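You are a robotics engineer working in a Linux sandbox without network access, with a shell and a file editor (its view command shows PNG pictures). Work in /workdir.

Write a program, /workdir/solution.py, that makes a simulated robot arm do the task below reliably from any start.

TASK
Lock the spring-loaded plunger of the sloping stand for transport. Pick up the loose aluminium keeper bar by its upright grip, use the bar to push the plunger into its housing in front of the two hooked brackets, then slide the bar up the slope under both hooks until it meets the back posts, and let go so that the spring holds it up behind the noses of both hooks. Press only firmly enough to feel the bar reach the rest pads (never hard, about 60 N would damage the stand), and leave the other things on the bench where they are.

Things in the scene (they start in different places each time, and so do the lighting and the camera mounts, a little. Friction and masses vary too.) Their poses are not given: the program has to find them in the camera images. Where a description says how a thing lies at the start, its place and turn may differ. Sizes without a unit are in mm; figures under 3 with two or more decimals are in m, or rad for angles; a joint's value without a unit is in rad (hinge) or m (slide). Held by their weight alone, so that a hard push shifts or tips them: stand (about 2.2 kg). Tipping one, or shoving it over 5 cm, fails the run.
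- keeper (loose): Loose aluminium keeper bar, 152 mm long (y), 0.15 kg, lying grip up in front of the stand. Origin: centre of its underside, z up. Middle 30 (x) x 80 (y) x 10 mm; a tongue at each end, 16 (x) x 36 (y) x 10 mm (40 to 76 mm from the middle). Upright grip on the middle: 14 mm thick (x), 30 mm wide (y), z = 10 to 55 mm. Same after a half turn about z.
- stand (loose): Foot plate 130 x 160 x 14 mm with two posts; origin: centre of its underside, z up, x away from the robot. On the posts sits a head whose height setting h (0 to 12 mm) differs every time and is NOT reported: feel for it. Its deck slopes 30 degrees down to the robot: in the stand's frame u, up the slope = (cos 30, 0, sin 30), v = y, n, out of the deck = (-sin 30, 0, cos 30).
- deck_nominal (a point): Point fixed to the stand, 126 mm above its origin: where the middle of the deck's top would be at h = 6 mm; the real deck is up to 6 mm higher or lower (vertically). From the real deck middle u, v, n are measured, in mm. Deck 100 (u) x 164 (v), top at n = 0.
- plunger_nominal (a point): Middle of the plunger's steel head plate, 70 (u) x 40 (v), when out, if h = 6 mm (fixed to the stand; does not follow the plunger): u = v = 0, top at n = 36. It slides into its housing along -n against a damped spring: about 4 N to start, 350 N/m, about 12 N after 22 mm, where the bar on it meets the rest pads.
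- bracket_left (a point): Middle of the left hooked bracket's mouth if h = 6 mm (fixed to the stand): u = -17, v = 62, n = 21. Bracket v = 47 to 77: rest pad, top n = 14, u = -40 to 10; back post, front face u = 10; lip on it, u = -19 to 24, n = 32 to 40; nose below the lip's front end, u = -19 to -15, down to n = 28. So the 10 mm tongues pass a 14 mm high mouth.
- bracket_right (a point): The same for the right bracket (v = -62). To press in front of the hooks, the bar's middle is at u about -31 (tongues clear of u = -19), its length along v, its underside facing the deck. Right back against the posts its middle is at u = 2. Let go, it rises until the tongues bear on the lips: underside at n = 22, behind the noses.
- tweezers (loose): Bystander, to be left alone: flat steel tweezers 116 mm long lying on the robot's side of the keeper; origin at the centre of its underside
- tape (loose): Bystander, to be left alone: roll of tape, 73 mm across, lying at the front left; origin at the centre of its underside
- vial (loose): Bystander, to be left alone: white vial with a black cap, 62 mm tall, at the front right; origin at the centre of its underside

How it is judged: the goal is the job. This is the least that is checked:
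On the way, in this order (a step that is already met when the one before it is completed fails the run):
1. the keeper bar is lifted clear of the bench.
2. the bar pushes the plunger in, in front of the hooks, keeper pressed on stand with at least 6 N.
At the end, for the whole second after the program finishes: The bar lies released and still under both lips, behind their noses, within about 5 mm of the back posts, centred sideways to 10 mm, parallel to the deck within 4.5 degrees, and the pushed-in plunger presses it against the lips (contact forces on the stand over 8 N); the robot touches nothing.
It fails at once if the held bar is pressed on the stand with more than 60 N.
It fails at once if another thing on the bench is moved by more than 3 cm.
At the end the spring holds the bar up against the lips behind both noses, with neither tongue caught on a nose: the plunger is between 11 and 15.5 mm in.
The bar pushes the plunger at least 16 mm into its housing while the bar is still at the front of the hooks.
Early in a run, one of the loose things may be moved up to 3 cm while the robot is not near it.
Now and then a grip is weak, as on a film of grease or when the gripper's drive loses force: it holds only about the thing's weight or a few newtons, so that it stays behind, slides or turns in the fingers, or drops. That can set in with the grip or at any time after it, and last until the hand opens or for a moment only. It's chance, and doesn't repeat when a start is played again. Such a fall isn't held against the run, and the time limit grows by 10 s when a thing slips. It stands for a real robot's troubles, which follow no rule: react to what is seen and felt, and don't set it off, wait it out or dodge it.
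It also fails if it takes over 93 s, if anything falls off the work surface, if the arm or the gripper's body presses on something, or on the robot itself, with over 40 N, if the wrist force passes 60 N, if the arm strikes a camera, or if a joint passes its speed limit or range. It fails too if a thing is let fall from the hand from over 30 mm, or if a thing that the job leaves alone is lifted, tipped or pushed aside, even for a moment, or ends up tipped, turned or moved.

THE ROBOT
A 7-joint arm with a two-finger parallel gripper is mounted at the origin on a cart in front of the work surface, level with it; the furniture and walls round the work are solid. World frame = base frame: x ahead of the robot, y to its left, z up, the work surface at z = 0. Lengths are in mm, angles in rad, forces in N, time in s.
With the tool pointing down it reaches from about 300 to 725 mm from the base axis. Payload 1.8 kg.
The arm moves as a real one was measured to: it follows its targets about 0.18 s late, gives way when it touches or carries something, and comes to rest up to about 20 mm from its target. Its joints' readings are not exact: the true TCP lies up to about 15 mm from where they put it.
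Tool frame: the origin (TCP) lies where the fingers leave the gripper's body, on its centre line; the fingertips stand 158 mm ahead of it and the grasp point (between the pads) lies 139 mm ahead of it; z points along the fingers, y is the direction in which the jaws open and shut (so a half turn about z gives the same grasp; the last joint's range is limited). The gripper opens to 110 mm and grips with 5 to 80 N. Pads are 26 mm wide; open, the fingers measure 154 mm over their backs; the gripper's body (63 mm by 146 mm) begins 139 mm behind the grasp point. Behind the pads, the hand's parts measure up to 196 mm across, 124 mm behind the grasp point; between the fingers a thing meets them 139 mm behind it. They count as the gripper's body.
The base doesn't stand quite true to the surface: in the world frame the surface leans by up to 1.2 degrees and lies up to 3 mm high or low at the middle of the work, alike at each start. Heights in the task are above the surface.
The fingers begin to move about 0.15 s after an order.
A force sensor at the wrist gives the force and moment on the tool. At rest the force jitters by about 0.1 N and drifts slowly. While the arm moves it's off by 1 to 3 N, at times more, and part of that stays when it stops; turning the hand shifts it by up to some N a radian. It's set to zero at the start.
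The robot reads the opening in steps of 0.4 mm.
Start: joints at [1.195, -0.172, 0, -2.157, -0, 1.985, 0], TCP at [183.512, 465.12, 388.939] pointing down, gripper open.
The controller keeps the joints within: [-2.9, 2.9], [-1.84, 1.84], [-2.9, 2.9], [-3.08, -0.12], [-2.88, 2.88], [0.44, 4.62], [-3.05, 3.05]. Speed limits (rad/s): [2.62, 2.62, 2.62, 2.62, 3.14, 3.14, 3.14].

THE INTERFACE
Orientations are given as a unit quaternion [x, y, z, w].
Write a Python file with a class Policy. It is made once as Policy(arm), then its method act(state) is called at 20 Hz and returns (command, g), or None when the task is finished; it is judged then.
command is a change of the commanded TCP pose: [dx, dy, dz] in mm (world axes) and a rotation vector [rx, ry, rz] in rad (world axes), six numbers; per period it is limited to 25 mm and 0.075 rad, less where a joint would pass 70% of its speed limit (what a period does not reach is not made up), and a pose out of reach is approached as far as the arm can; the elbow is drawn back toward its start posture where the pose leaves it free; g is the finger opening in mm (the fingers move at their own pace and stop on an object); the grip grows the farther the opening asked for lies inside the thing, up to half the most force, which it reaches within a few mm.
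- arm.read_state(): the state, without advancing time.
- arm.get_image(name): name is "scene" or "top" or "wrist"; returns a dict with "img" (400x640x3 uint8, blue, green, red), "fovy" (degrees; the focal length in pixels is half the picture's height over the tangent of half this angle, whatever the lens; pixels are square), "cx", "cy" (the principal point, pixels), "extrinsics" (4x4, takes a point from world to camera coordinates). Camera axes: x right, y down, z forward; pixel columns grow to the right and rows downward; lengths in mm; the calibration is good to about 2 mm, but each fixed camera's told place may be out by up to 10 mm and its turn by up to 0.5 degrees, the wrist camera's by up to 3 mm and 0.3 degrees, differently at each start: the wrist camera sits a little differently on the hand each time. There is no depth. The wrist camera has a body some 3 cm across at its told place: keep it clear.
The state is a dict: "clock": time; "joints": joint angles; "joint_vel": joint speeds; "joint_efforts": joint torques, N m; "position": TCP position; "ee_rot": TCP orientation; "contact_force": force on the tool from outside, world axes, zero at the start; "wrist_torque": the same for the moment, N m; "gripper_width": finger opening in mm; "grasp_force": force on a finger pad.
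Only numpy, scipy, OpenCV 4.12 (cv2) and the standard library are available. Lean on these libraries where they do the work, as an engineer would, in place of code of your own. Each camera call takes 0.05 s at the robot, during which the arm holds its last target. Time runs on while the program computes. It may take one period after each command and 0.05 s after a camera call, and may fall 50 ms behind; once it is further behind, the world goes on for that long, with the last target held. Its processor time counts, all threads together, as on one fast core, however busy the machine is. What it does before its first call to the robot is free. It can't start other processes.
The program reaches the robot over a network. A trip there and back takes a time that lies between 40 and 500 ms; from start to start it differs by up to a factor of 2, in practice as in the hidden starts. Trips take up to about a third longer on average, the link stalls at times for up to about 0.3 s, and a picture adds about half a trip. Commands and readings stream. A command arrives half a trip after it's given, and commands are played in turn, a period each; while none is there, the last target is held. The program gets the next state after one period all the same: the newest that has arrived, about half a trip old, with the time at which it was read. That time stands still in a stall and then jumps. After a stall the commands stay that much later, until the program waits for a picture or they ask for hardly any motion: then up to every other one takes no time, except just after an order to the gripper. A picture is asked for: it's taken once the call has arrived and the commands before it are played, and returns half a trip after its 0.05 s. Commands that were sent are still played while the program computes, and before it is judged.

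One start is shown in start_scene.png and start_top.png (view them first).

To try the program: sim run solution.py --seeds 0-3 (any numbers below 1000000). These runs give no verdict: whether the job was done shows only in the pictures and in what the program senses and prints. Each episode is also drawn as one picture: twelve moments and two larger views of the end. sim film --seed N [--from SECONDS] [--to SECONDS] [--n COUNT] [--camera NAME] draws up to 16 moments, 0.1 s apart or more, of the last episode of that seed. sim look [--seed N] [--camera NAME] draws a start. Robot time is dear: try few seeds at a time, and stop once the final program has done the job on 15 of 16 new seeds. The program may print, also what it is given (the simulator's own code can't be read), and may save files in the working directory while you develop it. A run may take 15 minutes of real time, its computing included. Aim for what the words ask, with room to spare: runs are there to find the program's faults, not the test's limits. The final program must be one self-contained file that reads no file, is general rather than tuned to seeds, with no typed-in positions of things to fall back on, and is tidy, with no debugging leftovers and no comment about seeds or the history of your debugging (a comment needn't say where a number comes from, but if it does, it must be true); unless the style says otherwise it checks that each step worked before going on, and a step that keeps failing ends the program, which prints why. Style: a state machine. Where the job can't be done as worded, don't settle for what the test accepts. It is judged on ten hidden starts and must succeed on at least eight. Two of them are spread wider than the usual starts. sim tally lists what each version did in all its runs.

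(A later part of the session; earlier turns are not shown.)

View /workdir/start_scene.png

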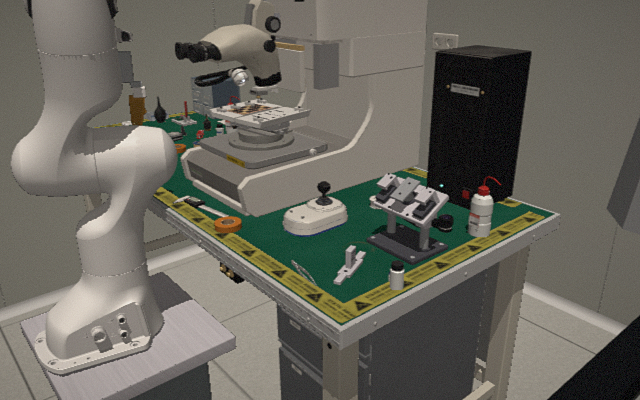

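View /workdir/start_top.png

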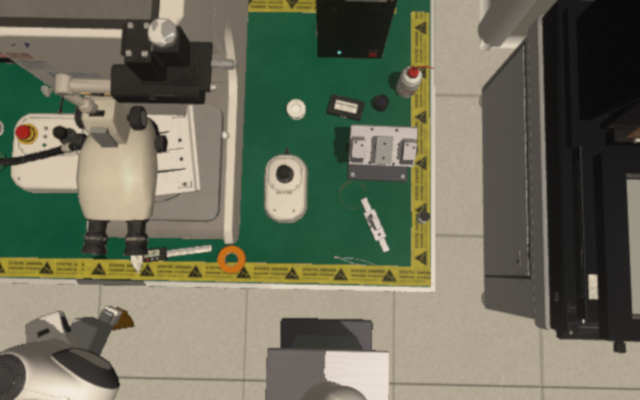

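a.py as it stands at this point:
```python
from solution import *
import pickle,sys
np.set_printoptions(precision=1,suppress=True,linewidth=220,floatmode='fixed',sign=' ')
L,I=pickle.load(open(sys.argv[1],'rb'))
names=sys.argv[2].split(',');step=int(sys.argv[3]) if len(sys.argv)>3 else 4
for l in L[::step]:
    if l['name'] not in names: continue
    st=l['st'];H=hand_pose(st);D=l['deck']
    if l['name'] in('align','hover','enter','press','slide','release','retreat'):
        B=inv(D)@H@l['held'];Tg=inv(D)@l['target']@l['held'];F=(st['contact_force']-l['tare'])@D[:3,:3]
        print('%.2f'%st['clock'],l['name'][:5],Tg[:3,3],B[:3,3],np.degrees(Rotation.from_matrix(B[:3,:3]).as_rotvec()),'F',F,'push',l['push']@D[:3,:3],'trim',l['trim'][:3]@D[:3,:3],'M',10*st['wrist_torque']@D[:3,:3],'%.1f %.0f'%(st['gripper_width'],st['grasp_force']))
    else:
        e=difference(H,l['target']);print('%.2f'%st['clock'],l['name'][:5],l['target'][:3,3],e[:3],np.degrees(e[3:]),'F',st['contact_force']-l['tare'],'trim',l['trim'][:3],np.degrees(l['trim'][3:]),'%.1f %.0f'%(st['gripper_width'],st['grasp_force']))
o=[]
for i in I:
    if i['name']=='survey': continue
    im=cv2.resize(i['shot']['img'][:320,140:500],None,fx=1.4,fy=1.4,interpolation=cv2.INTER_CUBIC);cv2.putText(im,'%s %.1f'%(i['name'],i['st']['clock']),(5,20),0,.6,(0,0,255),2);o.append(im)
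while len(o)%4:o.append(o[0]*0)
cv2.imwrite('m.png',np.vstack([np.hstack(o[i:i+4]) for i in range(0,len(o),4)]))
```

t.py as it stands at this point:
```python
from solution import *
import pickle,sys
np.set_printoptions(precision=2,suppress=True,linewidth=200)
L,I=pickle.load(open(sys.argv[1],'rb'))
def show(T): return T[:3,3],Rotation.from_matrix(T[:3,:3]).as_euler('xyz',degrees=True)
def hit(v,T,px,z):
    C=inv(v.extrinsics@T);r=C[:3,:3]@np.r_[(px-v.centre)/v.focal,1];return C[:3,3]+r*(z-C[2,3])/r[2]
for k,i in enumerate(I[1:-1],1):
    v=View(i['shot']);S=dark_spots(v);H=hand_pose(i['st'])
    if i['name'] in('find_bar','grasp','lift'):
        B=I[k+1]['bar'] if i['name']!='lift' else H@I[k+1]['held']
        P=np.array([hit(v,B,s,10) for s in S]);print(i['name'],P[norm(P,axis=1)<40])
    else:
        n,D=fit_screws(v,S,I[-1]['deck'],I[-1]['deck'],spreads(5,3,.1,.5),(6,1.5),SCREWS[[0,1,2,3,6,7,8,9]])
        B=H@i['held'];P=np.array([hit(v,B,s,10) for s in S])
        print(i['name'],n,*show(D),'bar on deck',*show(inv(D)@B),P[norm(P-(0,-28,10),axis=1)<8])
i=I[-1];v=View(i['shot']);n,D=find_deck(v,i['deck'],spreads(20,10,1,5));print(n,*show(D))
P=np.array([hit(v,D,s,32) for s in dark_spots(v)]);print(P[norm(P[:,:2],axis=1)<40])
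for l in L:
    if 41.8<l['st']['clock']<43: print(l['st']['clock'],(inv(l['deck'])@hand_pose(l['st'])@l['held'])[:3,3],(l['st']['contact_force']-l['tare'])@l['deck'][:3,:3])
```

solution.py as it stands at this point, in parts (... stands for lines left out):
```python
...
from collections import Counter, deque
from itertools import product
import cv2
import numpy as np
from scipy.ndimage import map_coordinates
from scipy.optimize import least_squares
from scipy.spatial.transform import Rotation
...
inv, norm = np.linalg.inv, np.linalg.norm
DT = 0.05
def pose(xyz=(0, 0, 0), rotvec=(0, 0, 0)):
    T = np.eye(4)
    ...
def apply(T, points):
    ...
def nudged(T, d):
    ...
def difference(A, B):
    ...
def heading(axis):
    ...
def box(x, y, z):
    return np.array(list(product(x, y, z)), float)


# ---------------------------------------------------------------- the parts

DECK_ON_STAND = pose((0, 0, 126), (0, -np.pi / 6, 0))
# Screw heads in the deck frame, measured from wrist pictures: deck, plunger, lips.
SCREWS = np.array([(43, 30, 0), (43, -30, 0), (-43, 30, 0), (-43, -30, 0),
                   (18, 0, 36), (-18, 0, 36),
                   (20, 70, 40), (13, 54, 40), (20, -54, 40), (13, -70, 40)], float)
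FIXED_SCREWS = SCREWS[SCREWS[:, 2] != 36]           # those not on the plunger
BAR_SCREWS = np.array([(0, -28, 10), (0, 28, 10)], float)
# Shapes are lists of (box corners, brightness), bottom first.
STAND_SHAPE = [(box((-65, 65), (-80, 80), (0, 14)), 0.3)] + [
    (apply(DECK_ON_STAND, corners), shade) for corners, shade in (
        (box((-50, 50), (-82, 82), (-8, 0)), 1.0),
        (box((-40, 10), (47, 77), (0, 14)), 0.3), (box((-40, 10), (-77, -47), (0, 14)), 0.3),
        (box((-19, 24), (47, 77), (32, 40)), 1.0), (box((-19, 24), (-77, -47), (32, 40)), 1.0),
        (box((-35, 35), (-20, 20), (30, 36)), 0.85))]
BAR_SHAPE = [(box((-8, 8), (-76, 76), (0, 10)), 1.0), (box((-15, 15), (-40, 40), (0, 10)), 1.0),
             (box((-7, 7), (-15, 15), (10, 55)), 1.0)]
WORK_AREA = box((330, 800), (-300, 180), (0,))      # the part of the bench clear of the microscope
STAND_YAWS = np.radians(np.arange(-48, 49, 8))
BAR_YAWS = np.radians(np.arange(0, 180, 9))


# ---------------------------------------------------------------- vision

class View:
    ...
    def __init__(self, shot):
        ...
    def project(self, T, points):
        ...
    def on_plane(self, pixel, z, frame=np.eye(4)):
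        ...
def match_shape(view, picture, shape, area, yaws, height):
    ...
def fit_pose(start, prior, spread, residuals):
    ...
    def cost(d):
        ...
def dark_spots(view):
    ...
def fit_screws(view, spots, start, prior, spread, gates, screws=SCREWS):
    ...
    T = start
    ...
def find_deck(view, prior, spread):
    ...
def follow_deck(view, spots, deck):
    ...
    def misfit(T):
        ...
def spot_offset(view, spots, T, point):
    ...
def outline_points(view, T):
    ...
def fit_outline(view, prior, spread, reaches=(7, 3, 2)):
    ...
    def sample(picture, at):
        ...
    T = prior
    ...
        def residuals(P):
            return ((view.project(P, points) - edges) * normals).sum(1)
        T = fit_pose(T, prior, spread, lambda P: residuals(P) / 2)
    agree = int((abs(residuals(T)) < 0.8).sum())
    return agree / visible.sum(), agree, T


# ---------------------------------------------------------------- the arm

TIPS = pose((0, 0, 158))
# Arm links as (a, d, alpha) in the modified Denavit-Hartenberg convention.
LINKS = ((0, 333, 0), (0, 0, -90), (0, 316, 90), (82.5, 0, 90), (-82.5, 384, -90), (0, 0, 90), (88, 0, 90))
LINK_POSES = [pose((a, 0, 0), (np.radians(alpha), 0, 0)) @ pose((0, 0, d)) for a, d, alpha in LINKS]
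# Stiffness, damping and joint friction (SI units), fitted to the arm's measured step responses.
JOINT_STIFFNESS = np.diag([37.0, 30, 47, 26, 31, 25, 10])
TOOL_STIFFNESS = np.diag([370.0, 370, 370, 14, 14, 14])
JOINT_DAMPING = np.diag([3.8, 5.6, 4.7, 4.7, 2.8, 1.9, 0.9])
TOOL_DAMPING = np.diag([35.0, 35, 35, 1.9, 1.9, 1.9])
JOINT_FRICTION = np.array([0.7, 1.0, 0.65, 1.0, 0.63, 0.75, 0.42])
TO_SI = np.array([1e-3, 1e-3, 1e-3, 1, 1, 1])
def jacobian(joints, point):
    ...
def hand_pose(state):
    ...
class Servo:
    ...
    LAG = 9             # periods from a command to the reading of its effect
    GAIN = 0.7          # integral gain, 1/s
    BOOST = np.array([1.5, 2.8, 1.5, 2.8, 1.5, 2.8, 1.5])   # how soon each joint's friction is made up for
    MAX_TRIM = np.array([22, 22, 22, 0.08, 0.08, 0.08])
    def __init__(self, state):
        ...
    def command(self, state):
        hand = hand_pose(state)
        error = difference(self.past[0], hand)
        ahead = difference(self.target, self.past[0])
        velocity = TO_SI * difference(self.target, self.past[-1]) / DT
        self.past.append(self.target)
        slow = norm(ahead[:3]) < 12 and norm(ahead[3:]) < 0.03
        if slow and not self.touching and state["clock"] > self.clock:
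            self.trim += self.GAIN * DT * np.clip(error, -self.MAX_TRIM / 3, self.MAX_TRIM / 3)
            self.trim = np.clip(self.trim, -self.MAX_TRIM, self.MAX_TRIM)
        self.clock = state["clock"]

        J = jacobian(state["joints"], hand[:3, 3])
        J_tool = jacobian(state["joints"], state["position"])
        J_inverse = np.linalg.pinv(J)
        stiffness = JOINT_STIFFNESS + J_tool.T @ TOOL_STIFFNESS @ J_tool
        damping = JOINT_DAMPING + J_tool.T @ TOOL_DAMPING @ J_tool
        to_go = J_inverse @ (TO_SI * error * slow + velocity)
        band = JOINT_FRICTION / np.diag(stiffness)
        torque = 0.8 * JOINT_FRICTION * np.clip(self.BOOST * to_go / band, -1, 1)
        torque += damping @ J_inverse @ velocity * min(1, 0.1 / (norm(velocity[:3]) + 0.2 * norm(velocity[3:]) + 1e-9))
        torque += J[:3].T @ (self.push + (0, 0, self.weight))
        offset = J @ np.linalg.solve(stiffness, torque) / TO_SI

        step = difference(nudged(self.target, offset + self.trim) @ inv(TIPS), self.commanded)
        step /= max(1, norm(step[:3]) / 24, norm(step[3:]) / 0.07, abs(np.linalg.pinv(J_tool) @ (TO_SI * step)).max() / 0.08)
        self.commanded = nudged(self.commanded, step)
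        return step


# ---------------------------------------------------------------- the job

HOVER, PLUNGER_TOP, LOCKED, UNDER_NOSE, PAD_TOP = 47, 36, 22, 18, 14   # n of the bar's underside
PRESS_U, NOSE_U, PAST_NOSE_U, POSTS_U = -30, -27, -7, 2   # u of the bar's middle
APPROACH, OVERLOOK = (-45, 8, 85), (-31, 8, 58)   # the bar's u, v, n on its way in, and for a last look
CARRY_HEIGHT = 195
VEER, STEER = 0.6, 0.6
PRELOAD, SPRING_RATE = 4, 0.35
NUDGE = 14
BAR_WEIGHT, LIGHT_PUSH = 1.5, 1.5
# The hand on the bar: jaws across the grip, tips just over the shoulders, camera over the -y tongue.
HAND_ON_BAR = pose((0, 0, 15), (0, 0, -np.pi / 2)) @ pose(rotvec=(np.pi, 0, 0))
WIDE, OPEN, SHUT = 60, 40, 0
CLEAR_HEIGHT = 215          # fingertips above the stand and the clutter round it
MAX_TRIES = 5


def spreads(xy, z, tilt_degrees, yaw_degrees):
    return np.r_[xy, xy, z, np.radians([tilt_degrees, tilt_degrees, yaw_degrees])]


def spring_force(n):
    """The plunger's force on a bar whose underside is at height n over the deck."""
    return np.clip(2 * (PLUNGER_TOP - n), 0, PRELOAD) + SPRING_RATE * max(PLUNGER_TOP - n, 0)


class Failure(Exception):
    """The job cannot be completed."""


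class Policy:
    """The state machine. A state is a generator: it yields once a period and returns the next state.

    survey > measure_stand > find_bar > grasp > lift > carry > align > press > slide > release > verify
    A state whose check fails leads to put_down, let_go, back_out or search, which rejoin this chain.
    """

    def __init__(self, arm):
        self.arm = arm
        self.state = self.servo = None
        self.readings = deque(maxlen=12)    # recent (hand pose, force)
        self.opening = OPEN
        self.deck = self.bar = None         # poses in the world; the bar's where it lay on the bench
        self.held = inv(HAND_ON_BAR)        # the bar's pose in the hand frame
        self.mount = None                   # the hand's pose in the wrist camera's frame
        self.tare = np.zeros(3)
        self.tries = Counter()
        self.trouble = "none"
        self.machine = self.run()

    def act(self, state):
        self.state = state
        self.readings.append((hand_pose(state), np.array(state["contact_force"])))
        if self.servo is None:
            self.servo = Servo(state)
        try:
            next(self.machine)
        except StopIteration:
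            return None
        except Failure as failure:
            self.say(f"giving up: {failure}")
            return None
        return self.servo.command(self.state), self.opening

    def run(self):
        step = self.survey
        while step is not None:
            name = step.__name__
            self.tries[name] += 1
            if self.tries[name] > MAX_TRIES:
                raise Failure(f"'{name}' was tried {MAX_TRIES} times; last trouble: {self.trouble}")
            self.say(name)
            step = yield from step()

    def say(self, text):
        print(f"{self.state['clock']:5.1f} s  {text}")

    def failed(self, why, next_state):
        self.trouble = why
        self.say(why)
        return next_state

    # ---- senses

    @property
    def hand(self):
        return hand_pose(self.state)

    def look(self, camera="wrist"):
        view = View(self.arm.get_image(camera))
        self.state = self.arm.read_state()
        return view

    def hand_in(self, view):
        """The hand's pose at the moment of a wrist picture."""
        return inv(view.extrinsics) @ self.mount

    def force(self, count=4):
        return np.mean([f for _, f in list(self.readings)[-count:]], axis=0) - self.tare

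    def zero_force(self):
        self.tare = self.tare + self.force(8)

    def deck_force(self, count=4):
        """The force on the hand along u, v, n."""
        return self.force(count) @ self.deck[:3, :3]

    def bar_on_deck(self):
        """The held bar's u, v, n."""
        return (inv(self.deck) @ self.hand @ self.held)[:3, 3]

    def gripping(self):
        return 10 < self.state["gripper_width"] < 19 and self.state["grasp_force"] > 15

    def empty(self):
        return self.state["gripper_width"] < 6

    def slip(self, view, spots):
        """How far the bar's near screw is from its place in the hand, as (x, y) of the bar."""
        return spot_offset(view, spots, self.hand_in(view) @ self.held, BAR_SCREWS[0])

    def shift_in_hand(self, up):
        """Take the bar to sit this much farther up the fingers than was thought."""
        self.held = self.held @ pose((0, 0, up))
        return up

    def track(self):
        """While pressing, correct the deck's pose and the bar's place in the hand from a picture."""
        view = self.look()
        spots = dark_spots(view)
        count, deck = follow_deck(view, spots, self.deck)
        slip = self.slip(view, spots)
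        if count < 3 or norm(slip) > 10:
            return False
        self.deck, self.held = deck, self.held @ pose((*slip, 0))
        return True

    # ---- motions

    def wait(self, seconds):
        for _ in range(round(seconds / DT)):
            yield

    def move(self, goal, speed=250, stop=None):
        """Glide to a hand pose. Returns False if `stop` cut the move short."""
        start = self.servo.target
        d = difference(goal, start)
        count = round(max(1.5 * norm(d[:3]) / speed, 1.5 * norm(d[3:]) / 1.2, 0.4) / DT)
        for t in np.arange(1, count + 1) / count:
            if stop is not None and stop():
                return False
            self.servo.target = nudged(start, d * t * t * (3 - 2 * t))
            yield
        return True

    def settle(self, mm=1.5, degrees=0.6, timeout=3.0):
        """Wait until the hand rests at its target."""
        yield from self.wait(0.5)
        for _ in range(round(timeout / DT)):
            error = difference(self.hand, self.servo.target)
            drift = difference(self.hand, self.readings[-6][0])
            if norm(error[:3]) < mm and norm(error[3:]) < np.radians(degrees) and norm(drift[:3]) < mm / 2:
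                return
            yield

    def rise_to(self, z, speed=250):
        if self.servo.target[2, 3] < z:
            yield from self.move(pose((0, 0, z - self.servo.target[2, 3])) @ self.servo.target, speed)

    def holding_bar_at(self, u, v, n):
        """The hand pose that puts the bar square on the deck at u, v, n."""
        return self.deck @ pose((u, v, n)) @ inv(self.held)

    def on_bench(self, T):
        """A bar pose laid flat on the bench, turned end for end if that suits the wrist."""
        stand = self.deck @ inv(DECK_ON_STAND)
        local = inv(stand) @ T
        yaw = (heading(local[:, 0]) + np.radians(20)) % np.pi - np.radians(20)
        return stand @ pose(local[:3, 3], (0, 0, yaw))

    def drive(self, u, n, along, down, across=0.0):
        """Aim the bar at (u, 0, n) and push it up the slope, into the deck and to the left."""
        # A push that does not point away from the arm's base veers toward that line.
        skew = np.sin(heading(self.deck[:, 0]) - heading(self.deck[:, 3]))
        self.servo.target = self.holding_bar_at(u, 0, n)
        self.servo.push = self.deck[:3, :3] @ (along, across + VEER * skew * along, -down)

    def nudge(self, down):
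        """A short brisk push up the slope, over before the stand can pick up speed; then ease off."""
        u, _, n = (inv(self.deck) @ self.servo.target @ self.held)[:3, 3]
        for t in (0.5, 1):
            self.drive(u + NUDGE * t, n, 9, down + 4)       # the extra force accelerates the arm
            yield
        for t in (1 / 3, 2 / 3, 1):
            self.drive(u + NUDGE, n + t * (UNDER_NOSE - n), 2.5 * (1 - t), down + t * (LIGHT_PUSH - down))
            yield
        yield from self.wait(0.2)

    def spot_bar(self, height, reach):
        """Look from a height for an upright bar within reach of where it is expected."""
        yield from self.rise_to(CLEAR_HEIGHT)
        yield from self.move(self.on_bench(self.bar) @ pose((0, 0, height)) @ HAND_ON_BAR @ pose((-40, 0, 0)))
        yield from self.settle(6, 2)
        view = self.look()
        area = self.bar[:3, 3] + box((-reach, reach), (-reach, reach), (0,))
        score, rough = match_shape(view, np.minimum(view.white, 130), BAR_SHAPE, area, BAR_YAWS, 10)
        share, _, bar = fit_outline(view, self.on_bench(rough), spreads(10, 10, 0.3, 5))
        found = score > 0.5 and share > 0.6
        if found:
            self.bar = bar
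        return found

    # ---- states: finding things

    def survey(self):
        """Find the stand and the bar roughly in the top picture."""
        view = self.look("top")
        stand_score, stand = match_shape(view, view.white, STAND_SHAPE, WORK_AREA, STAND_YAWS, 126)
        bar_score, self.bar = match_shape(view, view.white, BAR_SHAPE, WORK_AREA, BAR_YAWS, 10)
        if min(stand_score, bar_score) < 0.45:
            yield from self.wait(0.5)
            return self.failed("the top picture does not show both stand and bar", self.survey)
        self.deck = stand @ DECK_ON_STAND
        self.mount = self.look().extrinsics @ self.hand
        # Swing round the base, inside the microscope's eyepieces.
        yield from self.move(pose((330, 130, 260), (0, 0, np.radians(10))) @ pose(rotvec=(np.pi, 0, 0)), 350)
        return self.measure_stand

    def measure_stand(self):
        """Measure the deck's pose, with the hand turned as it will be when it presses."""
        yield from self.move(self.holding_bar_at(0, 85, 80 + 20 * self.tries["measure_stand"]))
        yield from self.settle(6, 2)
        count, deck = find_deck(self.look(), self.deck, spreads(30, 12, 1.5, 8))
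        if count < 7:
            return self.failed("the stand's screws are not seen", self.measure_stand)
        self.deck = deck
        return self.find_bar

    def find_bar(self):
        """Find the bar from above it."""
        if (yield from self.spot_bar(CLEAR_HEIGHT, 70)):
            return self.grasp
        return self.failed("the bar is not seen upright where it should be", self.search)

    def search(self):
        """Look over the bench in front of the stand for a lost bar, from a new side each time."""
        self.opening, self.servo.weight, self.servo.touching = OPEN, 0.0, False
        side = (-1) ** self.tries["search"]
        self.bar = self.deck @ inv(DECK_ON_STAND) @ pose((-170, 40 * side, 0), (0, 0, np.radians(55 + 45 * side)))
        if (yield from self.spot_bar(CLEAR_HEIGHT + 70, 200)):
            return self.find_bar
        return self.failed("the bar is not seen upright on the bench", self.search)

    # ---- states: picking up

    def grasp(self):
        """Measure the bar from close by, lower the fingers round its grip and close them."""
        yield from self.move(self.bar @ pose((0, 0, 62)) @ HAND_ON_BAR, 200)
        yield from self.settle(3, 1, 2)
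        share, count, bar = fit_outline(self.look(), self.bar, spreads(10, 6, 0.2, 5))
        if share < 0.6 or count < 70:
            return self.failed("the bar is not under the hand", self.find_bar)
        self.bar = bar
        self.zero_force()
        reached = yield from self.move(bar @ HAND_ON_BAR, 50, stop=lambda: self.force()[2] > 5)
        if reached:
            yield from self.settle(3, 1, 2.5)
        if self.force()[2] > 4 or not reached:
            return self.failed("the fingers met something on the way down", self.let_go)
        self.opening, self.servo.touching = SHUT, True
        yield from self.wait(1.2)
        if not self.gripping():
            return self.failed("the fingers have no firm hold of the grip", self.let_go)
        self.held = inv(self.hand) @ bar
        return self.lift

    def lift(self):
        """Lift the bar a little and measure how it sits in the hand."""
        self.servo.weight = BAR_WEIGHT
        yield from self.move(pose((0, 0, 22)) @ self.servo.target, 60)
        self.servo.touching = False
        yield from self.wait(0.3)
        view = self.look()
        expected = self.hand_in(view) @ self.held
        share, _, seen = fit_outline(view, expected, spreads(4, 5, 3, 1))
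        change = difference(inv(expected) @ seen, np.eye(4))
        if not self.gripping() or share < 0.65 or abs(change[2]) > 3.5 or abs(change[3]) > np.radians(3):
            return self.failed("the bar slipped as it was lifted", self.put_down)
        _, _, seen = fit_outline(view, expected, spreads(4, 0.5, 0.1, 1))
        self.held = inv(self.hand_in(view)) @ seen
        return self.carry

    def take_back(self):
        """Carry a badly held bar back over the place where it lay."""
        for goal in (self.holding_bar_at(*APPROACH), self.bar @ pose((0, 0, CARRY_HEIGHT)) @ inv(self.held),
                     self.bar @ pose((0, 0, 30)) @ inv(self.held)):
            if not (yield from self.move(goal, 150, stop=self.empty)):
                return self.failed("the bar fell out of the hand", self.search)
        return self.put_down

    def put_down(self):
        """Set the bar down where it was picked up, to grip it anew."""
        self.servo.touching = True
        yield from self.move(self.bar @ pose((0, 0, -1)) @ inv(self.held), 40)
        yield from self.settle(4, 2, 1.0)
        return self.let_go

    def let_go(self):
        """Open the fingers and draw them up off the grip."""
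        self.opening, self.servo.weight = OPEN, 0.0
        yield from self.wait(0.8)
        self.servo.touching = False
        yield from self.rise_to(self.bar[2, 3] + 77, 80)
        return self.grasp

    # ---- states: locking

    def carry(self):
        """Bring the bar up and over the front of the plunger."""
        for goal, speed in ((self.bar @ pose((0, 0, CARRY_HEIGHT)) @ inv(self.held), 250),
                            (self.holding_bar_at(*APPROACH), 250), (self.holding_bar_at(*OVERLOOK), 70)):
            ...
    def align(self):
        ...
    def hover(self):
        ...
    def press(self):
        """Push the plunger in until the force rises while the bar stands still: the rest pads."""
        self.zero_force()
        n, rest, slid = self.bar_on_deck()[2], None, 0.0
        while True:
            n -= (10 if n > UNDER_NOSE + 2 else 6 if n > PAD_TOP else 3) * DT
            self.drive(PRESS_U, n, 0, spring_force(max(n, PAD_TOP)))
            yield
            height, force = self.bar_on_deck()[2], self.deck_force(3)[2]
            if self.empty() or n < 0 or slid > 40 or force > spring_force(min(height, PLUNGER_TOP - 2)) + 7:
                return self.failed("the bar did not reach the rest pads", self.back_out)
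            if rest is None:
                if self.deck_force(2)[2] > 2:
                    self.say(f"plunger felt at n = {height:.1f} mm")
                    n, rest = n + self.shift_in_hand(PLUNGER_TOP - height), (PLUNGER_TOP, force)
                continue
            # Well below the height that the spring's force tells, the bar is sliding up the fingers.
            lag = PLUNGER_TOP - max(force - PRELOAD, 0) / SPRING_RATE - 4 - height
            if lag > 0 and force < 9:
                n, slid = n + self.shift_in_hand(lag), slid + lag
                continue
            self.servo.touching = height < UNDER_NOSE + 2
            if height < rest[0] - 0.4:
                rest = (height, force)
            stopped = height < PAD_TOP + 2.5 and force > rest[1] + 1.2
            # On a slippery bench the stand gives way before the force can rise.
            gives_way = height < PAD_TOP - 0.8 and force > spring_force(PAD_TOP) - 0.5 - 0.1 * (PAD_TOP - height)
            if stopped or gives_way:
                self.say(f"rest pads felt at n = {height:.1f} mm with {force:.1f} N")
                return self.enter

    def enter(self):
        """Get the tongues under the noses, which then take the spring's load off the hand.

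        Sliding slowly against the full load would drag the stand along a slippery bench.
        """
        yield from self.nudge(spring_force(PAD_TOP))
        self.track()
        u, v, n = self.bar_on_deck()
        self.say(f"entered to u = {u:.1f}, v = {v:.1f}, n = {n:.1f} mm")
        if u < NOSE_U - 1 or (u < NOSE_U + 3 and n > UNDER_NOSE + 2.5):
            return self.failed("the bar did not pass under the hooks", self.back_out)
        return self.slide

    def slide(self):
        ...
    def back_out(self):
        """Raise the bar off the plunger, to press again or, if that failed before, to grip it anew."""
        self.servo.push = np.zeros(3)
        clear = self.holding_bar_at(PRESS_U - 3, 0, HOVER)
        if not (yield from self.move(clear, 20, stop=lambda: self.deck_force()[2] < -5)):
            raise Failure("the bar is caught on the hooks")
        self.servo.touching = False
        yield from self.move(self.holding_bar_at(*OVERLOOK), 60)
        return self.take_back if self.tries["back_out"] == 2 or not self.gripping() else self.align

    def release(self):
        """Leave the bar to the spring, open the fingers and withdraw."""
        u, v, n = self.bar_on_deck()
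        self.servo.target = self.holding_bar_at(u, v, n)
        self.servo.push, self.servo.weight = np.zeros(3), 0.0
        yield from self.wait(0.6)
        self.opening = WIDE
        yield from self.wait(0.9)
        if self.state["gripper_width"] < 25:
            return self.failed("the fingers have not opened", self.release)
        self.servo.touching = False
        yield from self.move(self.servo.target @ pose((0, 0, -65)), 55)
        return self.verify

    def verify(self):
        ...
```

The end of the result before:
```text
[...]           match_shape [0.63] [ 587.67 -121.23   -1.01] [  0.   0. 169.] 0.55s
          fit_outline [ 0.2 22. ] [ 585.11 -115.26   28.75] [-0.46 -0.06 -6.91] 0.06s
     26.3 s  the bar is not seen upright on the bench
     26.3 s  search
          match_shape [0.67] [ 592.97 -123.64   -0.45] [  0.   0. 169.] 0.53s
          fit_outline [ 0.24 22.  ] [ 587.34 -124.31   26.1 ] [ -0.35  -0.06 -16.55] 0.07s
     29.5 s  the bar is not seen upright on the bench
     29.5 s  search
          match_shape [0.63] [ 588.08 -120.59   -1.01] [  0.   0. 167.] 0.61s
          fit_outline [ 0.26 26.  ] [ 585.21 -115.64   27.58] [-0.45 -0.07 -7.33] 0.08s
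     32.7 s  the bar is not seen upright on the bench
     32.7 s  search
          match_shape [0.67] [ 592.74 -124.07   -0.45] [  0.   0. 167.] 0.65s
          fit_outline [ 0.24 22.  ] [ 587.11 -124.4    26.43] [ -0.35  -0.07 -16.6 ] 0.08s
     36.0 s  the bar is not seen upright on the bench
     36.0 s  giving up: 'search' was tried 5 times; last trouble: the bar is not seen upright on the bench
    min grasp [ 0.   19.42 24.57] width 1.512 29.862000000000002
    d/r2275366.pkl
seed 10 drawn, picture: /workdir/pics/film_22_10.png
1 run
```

```bash
cd /workdir; python3 - <<'E'
import pickle,cv2,numpy as np
o=[]
for f in ('d/r2267378.pkl','d/r2275366.pkl'):
    L,I=pickle.load(open(f,'rb'));o.append(np.hstack([i['shot']['img'] for i in I if i['name']=='search'][:2]))
cv2.imwrite('m2.png',np.vstack(o))
E
python3 a.py d/r2257302.pkl press,enter,slide 5 | cut -c1-170
```

View /workdir/m2.png

```text
26.25 press [-30.0   0.0  44.3] [-31.1   1.0  46.6] [ 0.1  0.2  0.0] F [ 0.1 -0.2 -0.2] push [ 0.0  0.0  0.0] trim [ 5.0  0.9  4.8] M [ 1.7 13.6 -0.7] 13.6 4
26.50 press [-30.0   0.0  41.8] [-29.9   1.4  46.4] [ 0.0  0.1  0.0] F [-0.1 -0.1 -0.2] push [ 0.0  0.0  0.0] trim [ 5.2  0.7  4.8] M [ 1.7 13.8 -0.8] 13.6 4
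26.76 press [-30.0   0.0  39.3] [-28.5   2.6  44.1] [-0.1 -0.2  0.1] F [ 0.5  0.3 -0.1] push [ 0.0  0.0  0.0] trim [ 4.9  0.3  4.8] M [ 2.1 13.7 -0.9] 13.6 4
27.00 press [-30.0   0.0  36.8] [-29.0   2.1  41.6] [-0.1 -0.2  0.1] F [ 0.2  0.0  0.2] push [ 0.0  0.0  0.0] trim [ 4.7 -0.1  4.7] M [ 2.3 13.8 -0.8] 13.6 4
27.25 press [-30.0   0.0  34.3] [-29.9   0.6  39.5] [-0.1 -0.1  0.0] F [-0.1 -0.2  0.2] push [ 0.0 -0.0 -3.9] trim [ 4.6 -0.3  4.6] M [ 2.1 13.7 -0.6] 13.6 4
27.48 press [-30.0  -0.0  31.8] [-30.0   0.1  37.2] [-0.1 -0.1  0.0] F [ 0.1  0.1 -0.1] push [-0.0  0.0 -5.5] trim [ 4.7 -0.4  4.5] M [ 2.0 13.8 -0.7] 13.6 4
27.75 press [-30.0   0.0  31.0] [-30.2   1.0  34.6] [-0.1  0.0  0.0] F [ 0.0  0.0  4.6] push [-0.0  0.0 -5.8] trim [ 4.7 -0.5  4.5] M [ 1.8 14.8 -0.8] 13.6 4
28.01 press [-30.0   0.0  28.5] [-30.3   1.0  31.7] [-0.1  0.0  0.0] F [-0.3  0.1  5.4] push [-0.0  0.0 -6.6] trim [ 4.7 -0.7  4.7] M [ 2.3 14.8 -0.7] 13.6 4
28.23 press [-30.0   0.0  26.0] [-30.3   1.0  29.9] [ 0.0  0.0  0.0] F [-0.4  0.3  5.8] push [ 0.0 -0.0 -7.5] trim [ 4.8 -0.9  4.9] M [ 3.2 14.6 -0.7] 13.6 4
28.49 press [-30.0   0.0  23.5] [-30.3   1.1  27.6] [ 0.0  0.0  0.0] F [-0.5  0.6  7.0] push [-0.0  0.0 -8.4] trim [ 4.8 -1.0  4.9] M [ 3.4 15.0 -0.6] 13.6 4
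28.74 press [-30.0   0.0  21.0] [-30.3   1.1  25.1] [ 0.0  0.1  0.0] F [ 0.0  0.5  7.8] push [ 0.0 -0.0 -9.3] trim [ 4.9 -1.2  5.0] M [ 3.5 15.1 -0.7] 13.6 4
28.98 press [-30.0   0.0  19.1] [-30.4   1.2  22.7] [ 0.1  0.1  0.0] F [-0.5  0.5  8.2] push [ 0.0 -0.0 -9.9] trim [ 4.9 -1.4  5.1] M [ 3.9 15.5 -0.9] 13.6 4
29.26 press [-30.0  -0.0  17.6] [-30.4   1.2  19.8] [ 0.1  0.1  0.0] F [-0.1  0.9  8.9] push [  0.0   0.0 -10.4] trim [ 5.0 -1.6  5.2] M [ 4.1 15.2 -0.8] 13.6 4
29.50 press [-30.0   0.0  16.1] [-30.4   1.1  17.6] [ 0.1  0.1 -0.0] F [-0.3  0.7  9.3] push [ -0.0   0.0 -11.0] trim [ 5.0 -1.6  5.2] M [ 4.3 14.7 -0.5] 13.6 4
29.75 press [-30.0   0.0  14.6] [-30.4   1.0  15.7] [ 0.1  0.1 -0.1] F [-0.2  0.4  9.3] push [  0.0  -0.0 -11.5] trim [ 5.0 -1.6  5.2] M [ 4.2 14.5 -0.6] 13.6 4
30.00 press [-30.0   0.0  13.5] [-30.5   0.8  13.6] [ 0.1  0.1 -0.0] F [ 0.1  0.5  9.2] push [ -0.0   0.0 -11.7] trim [ 5.0 -1.6  5.2] M [ 3.8 14.3 -0.4] 13.6 4
30.23 press [-30.0   0.0  12.8] [-30.5   0.7  11.6] [ 0.1  0.1 -0.0] F [-0.3  0.2  9.3] push [ -0.0   0.0 -11.7] trim [ 5.0 -1.6  5.2] M [ 3.5 13.8 -0.6] 13.6 4
30.49 press [-30.0   0.0  12.0] [-30.5   0.7  10.4] [ 0.1  0.2 -0.0] F [ 0.1  0.3  9.4] push [ -0.0   0.0 -11.7] trim [ 5.0 -1.6  5.2] M [ 4.0 12.9 -0.7] 13.6 4
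30.74 press [-30.0   0.0  11.3] [-30.5   0.7  10.5] [ 0.1  0.1 -0.0] F [-0.1  0.3  9.3] push [ -0.0   0.0 -11.7] trim [ 5.0 -1.6  5.2] M [ 4.0 13.5 -0.7] 13.6 4
31.00 press [-30.0   0.0  10.5] [-30.5   0.7  10.4] [ 0.1  0.1 -0.1] F [-0.5  0.3  9.4] push [ -0.0   0.0 -11.7] trim [ 5.0 -1.6  5.2] M [ 4.0 15.0 -0.5] 13.6 4
31.24 press [-30.0   0.0   9.8] [-30.5   0.7   9.2] [ 0.0  0.1 -0.0] F [-0.3  0.4 10.1] push [ -0.0   0.0 -11.7] trim [ 5.0 -1.6  5.2] M [ 4.2 14.1 -0.5] 13.6 4
31.51 press [-30.0   0.0   9.0] [-30.5   0.7   8.5] [-0.0  0.1 -0.0] F [  0.1   0.5  10.0] push [ -0.0   0.0 -11.7] trim [ 5.0 -1.6  5.2] M [ 4.0 13.5 -0.7] 13.6 4
31.76 press [-30.0   0.0   8.3] [-30.5   0.7   7.9] [ 0.0  0.1 -0.0] F [-0.1  1.0 10.4] push [ -0.0   0.0 -11.7] trim [ 5.0 -1.6  5.2] M [ 5.5 14.5 -0.5] 13.6 5
31.99 press [-30.0   0.0   7.5] [-30.5   0.7   7.3] [ 0.1  0.1 -0.1] F [  0.1   0.7  10.5] push [ -0.0   0.0 -11.7] trim [ 5.0 -1.6  5.2] M [ 5.4 14.5 -0.6] 13.6 5
32.25 enter [-16.0   0.0  14.5] [-30.5   0.7   6.9] [ 0.1  0.1 -0.1] F [-0.1  0.5 10.7] push [ 0.8  0.2 -4.9] trim [ 5.0 -1.6  5.2] M [ 4.6 14.7 -0.5] 13.6 5
32.50 enter [-16.0   0.0  18.0] [-29.9   0.8   6.4] [ 0.1  0.1 -0.1] F [-3.8  0.2 10.3] push [ 0.0  0.0 -1.5] trim [ 5.0 -1.6  5.2] M [ 2.7 22.9 -0.7] 13.6 5
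33.23 slide [-6.0  0.0 22.0] [-8.0  0.3 13.1] [-0.4 -0.6 -0.1] F [ 1.4  0.6 -1.8] push [ 3.0  0.5 -1.5] trim [ 5.0 -1.6  5.2] M [ 4.5  9.3 -0.5] 13.6 4
33.48 slide [-4.0  0.0 22.0] [-7.2  0.4 13.1] [-0.2 -0.4  0.2] F [-3.2 -0.5 -1.5] push [ 3.0  0.4 -1.5] trim [ 5.0 -1.6  5.2] M [ 0.8 25.3 -0.6] 14.0 5
33.71 slide [-2.0 -0.0 22.0] [-7.2  0.5 14.2] [-0.0 -0.0  0.2] F [-2.7 -1.1 -7.0] push [ 3.0  0.4 -1.5] trim [ 5.0 -1.6  5.2] M [-2.3 22.4 -0.7] 13.6 4
33.98 slide [  0.0   0.0  22.0] [-7.2  0.5 14.3] [-0.0  0.1  0.2] F [-3.4 -1.3 -6.9] push [ 3.0  0.4 -1.5] trim [ 5.0 -1.6  5.2] M [-2.4 23.8 -0.6] 13.6 4
34.22 slide [  2.0   0.0  22.0] [-7.3  0.5 14.5] [-0.0  0.2  0.2] F [-4.0 -1.0 -6.7] push [ 3.0  0.4 -1.5] trim [ 5.0 -1.6  5.2] M [-2.3 25.2 -0.7] 13.6 4
34.47 slide [  2.0   0.0  22.0] [-7.3  0.6 14.8] [ 0.0  0.4  0.2] F [-4.3 -1.2 -7.0] push [ 3.4  0.5 -1.5] trim [ 5.0 -1.6  5.2] M [-2.6 26.7 -0.4] 13.6 4
```

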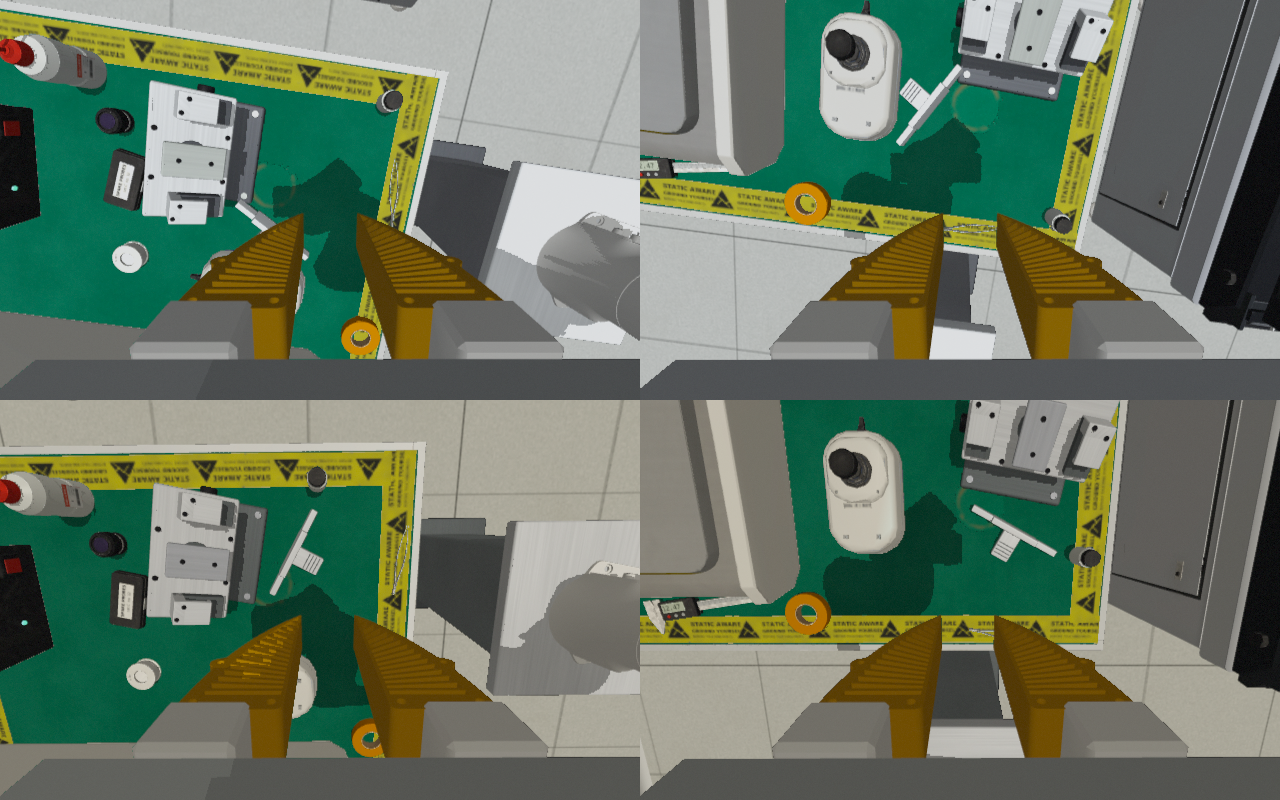

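```bash
cd /workdir; python3 - <<'E'
s=open('solution.py').read()
def rep(a,b,n=1):
    global s
    assert s.count(a)>=1,a
    s=s.replace(a,b)
def cut(a,b,new):
    global s
    i=s.index(a);j=s.index(b,i);s=s[:i]+new+s[j:]
rep('''WORK_AREA =''','''BAR_CORNERS = np.vstack([corners for corners, _ in BAR_SHAPE])


def rolled_bar(angle):
    """The bar rolled about its length, grip toward +x, resting on the plane z = 0."""
    T = pose(rotvec=(0, angle, 0))
    return pose((0, 0, -apply(T, BAR_CORNERS)[:, 2].min())) @ T


SIDE_ROLL = np.radians(100)         # a bar that has toppled rests on its edge and the top of its grip
ON_SIDE = rolled_bar(SIDE_ROLL)
TOPPLED_SHAPE = [(apply(ON_SIDE, corners), shade) for corners, shade in BAR_SHAPE]
WORK_AREA =''')
rep('''# ---------------------------------------------------------------- the arm
''','''def clearest_place(view, bar, places):
    """Of some places to lay the bar, the one with the most bare mat round it."""
    blue, green, red = cv2.split(view.img.astype(np.float32))
    bare = np.uint8((view.chroma > 0.22 * green) & (red < 0.88 * green))
    cv2.fillConvexPoly(bare, cv2.convexHull(np.int32(view.project(bar, 1.1 * BAR_CORNERS))), 1)
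    room = cv2.distanceTransform(cv2.medianBlur(bare, 3), cv2.DIST_L2, 3)
    footprint = np.r_[box((0,), np.linspace(-76, 76, 9), (0,)), [(35, 0, 0)]]
    return max(places, key=lambda T: map_coordinates(room, view.project(T, footprint).T[::-1], order=1).min())


# ---------------------------------------------------------------- the arm
''')
cut("    def on_bench(self, T):","    def drive(",'''    def on_bench(self, T):
        """T laid flat on the bench, whose lean is known from the stand."""
        local = inv(self.stand) @ T
        return self.stand @ pose(local[:3, 3], (0, 0, heading(local[:, 0])))

    def end_for_end(self, bar):
        """Of an upright bar's two equal poses, the one that suits the wrist's range."""
        yaw = heading((inv(self.stand) @ bar)[:, 0])
        return bar if -20 < np.degrees(yaw) <= 160 else bar @ HALF_TURN

    def travel(self, goal):
        """Move above the clutter to a pose, never turning the wrist through the end of its range."""
        yield from self.rise_to(CLEAR_HEIGHT)
        start = self.servo.target
        over = pose((0, 0, max(CLEAR_HEIGHT - goal[2, 3], 0))) @ goal
        headings = heading(start[:, 0]), heading(goal[:, 0])
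        if np.ptp(headings) > np.radians(150):
            yield from self.move(pose((start + over)[:3, 3] / 2, (0, 0, np.mean(headings))) @ POINTING_DOWN)
        yield from self.move(over)
        if over[2, 3] > goal[2, 3] + 1:
            yield from self.move(goal, 200)

''')
cut("    def spot_bar(self","    # ---- states: finding",'''    def look_over(self, place, height):
        """Take a wrist picture from a height, with a place on the bench in view ahead of the fingers."""
        yield from self.travel(self.end_for_end(self.on_bench(place)) @ pose((0, -40, height)) @ HAND_ON_BAR @ pose((-80, 0, 0)))
        yield from self.settle(6, 2)
        return self.look()

    def spot_bar(self, view, place, reach, toppled=False):
        """Search a picture for the bar within reach of a place; note its pose if it is there."""
        shape, yaws = (TOPPLED_SHAPE, np.r_[BAR_YAWS, BAR_YAWS + np.pi]) if toppled else (BAR_SHAPE, BAR_YAWS)
        area = place[:3, 3] * (1, 1, 0) + box((-reach, reach), (-reach, reach), (0,))
        score, rough = match_shape(view, np.minimum(view.white, 130), shape, area, yaws, 10)
        flat = self.on_bench(rough)
        share, _, bar = fit_outline(view, flat @ ON_SIDE if toppled else self.end_for_end(flat), spreads(10, 10, 0.3, 5))
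        found = score > 0.5 and share > 0.7
        if found:
            self.bar = bar
        return found

    def take_hold(self, grip, thickness):
        """From above a grip on the bar, measure the bar, reach down and close. Returns what went wrong, if anything."""
        yield from self.settle(3, 1, 2)
        share, count, bar = fit_outline(self.look(), self.bar, spreads(10, 6, 0.2, 5))
        if share < 0.6 or count < 70:
            return "the bar is not under the hand"
        self.bar = bar
        self.zero_force()
        reached = yield from self.move(bar @ grip, 50, stop=lambda: self.force()[2] > 5)
        if reached:
            yield from self.settle(3, 1, 2.5)
        if not reached or norm(difference(self.hand, self.servo.target)[:3]) > 7:
            return "the fingers met something on the way down"
        self.opening, self.servo.touching = SHUT, True
        yield from self.wait(1.2)
        if not self.gripping(thickness):
            return "the fingers have no firm hold of the grip"
        self.held, self.servo.weight = inv(self.hand) @ bar, BAR_WEIGHT
        return None

    def open_and_withdraw(self, opening):
        """Open the fingers and draw them back off the grip."""
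        self.opening, self.servo.weight = opening, 0.0
        yield from self.wait(0.9)
        for _ in range(round(1 / DT)):
            if self.state["gripper_width"] > opening - 10:
                break
            yield
        else:
            raise Failure("the fingers do not open")
        self.servo.touching = False
        yield from self.move(self.servo.target @ BACKED_OFF, 60)

''')
rep("pose((0, -40, height)) @ HAND_ON_BAR @ pose((-80, 0, 0))","pose((0, 0, height)) @ HAND_ON_BAR @ pose((-40, 0, 0))")
cut("    def find_bar(self):","    def lift(self):",'''    def find_bar(self):
        """Find the bar from above it."""
        view = yield from self.look_over(self.bar, CLEAR_HEIGHT)
        if self.spot_bar(view, self.bar, 70):
            return self.grasp
        if self.spot_bar(view, self.bar, 70, toppled=True):
            places = [self.stand @ pose((x, y, 0), (0, 0, np.radians(yaw))) for x, y, yaw in
                      product(range(-260, -159, 20), range(-80, 101, 20), (65, 90, 115))]
            self.spare_place = clearest_place(view, self.bar, places)
            return self.failed("the bar lies on its side", self.stand_up)
        return self.failed("the bar is not seen where it should be", self.search)

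    def search(self):
        """Look over the bench in front of the stand for a lost bar, from another side each time."""
        self.opening, self.servo.weight, self.servo.touching = OPEN, 0.0, False
        ahead = self.tries["search"] % 2
        place = self.stand @ pose((-160, 30 if ahead else 70, 0), (0, 0, np.pi / 2 * ahead))
        view = yield from self.look_over(place, CLEAR_HEIGHT + 70)
        if self.spot_bar(view, place, 160, toppled=True) or self.spot_bar(view, place, 160):
            return self.find_bar
        return self.failed("the bar is not seen on the bench", self.search)

    # ---- states: picking up

    def stand_up(self):
        """Take a toppled bar by the edges of its grip and roll it over until it settles upright.

        The hand leans one way to take it and the other way to set it down. Where there is no room
        to lean, it only lays the bar where there is.
        """
        lying = self.bar @ inv(ON_SIDE)
        sweep = apply(inv(self.stand) @ lying, box((60, 125, 190), (-75, 0, 75), (0,)))
        sideways = abs(lying[:2, 0] @ lying[:2, 3]) < 0.6 * norm(lying[:2, 3])
        lean = LEAN if sideways and (abs(sweep[:, :2]) > (60, 95)).any(1).all() else 0.0
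        hand = lying @ pose((31, 0, 3 + 13 * np.sin(lean)), (0, lean, 0)) @ HALF_TURN @ POINTING_DOWN
        if not lean and hand[0, 0] < 0:
            hand = hand @ HALF_TURN
        self.opening = WIDE
        grip = inv(self.bar) @ hand
        yield from self.travel(hand @ BACKED_OFF)
        trouble = yield from self.take_hold(grip, GRIP_WIDTH)
        if not trouble:
            self.servo.touching = False
            self.bar = self.spare_place
            down = self.spare_place @ rolled_bar(SIDE_ROLL - 2 * lean) @ inv(self.held)
            yield from self.travel(pose((0, 0, 30)) @ down)
            if self.empty():
                return self.failed("the bar fell out of the hand", self.search)
            yield from self.move(down, 40)
            yield from self.settle(4, 2, 1.0)
        yield from self.open_and_withdraw(WIDE)
        return self.failed(trouble, self.find_bar) if trouble else self.find_bar

    def grasp(self):
        """Take the bar by the flat faces of its grip."""
        self.opening = OPEN
        yield from self.move(self.bar @ HAND_ON_BAR @ BACKED_OFF, 200)
        trouble = yield from self.take_hold(HAND_ON_BAR, GRIP_THICKNESS)
        if not trouble:
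            return self.lift
        yield from self.open_and_withdraw(OPEN)
        return self.failed(trouble, self.find_bar)

''')
rep('''        self.servo.weight = BAR_WEIGHT
        yield from self.move(pose((0, 0, 22))''','''        yield from self.move(pose((0, 0, 22))''')
cut("        return self.let_go\n\n    def let_go","    # ---- states: locking",'''        yield from self.open_and_withdraw(OPEN)
        return self.grasp

''')
cut("        self.servo.push, self.servo.weight = np.zeros(3), 0.0\n","        return self.verify",'''        self.servo.push = np.zeros(3)
        yield from self.wait(0.6)
        yield from self.open_and_withdraw(WIDE)
''')
rep('''    def gripping(self):
        return 10 < self.state["gripper_width"] < 19 and''','''    def gripping(self, thickness=GRIP_THICKNESS):
        return abs(self.state["gripper_width"] - thickness) < 5 and''')
rep('''    def look(self''','''    @property
    def stand(self):
        return self.deck @ inv(DECK_ON_STAND)

    def look(self''')
rep("pose((0, 0, np.radians(10))) @ x","",0) if False else None
rep("(0, 0, np.radians(10))) @ pose(rotvec=(np.pi, 0, 0))","(0, 0, np.radians(10))) @ POINTING_DOWN")
rep("        self.tare = np.zeros(3)\n","        self.spare_place = None             # where a toppled bar can be set down\n        self.tare = np.zeros(3)\n")
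rep("leads to put_down, let_go, back_out or search, which rejoin this chain.","leads to put_down, back_out, take_back, search or stand_up,\n    which rejoin this chain. A state entered more than MAX_TRIES times ends the program.")
rep("survey > measure_stand > find_bar > grasp > lift > carry > align > press > slide > release > verify","survey > measure_stand > find_bar > grasp > lift > carry > align > hover > press > enter\n    > slide > release > verify")
cut("HOVER, PLUNGER_TOP, LOCKED","def spreads",'''# Heights n of the bar's underside, and places u of its middle, on the deck.
HOVER, PLUNGER_TOP, LOCKED, UNDER_NOSE, PAD_TOP = 47, 36, 22, 18, 14
PRESS_U, NOSE_U, PAST_NOSE_U, POSTS_U = -30, -27, -7, 2
APPROACH, OVERLOOK = (-45, 8, 85), (-31, 8, 58)     # the bar's u, v, n on its way in and for a last look
PRELOAD, SPRING_RATE = 4, 0.35      # of the plunger
BAR_WEIGHT = 1.5
GRIP_THICKNESS, GRIP_WIDTH = 14, 30

POINTING_DOWN = pose(rotvec=(np.pi, 0, 0))
HALF_TURN = pose(rotvec=(0, 0, np.pi))
BACKED_OFF = pose((0, 0, -62))      # the hand drawn back until the fingers clear the grip
# The hand on the bar: jaws across the grip, tips just over the shoulders, camera over the -y tongue.
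HAND_ON_BAR = pose((0, 0, 15), (0, 0, -np.pi / 2)) @ POINTING_DOWN
WIDE, OPEN, SHUT = 60, 40, 0        # finger openings
CLEAR_HEIGHT = 215                  # of the fingertips, above the stand and the clutter round it
CARRY_HEIGHT = 195                  # of the bar's underside
LEAN = np.radians(35)               # of the hand, each way, to stand a toppled bar up

NUDGE = 14                          # length of the brisk push under the noses
LIGHT_PUSH = 1.5                    # into the deck, once the hooks take the spring's load
VEER = 0.6                          # sideways push per newton along the slope, when not straight ahead
STEER = 0.6                         # sideways push per millimetre off centre
MAX_TRIES = 5


''')
rep("if lag > 0 and force < 9:","if lag > 0 and force < 10:")
rep("- 0.5 - 0.1 * (PAD_TOP - height)","- 0.5 - 0.05 * (PAD_TOP - height)")
rep('''            return self.failed("the bar did not pass under the hooks", self.back_out)
''','''            return self.failed("the bar did not pass under the hooks", self.back_out)
        if n < UNDER_NOSE - 1.5:        # the spring has lifted the bar to the noses, so it slid in the fingers
            self.shift_in_hand(UNDER_NOSE - n)
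''')
rep('''np.clip(self.BOOST * to_go''','''np.clip(self.BOOST * to_go''')
open('solution.py','w').write(s)
E
python3 -m pyflakes solution.py 2>/dev/null; cat > t.py <<'E'
from solution import *
import pickle,time
np.set_printoptions(precision=2,suppress=True,linewidth=200)
for f in ('d/r2267378.pkl','d/r2275366.pkl'):
    L,I=pickle.load(open(f,'rb'))
    for i in [i for i in I if i['name']=='search'][:2]:
        p=Policy(None);p.deck=i['deck'];v=View(i['shot']);pl=p.stand@pose((-160,30,0));t=time.process_time()
        for top in (True,False):
            r=p.spot_bar(v,pl,160,top);print(top,r,time.process_time()-t)
            if r:
                print(p.bar[:3,3],p.bar[:3,2]);places = [p.stand @ pose((x, y, 0), (0, 0, np.radians(yaw))) for x, y, yaw in product(range(-260, -159, 20), range(-80, 101, 20), (65, 90, 115))]
                S=clearest_place(v,p.bar,places);print('place',S[:3,3],np.degrees(heading(S[:,0])))
E
python3 t.py
```

```text
True False 0.7879098179999999
False False 1.2264729959999998
True True 0.8869879980000004
[551.96  -5.06  22.07] [ 0.54  0.82 -0.19]
place [501.65 -27.89  -1.11] 112.34989843570239
False False 1.4015443530000002
True True 0.7544014130000001
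[ 528.69 -128.86   23.12] [-0.86  0.48 -0.18]
place [ 475.32 -150.26   -0.29] 53.76263349420664
False False 1.1957015140000005
True True 0.7810382330000003
[ 525.22 -124.95   25.41] [-0.86  0.48 -0.19]
place [502.6  -12.94  -1.28] 103.76368509582824
False False 1.2157894340000004
```

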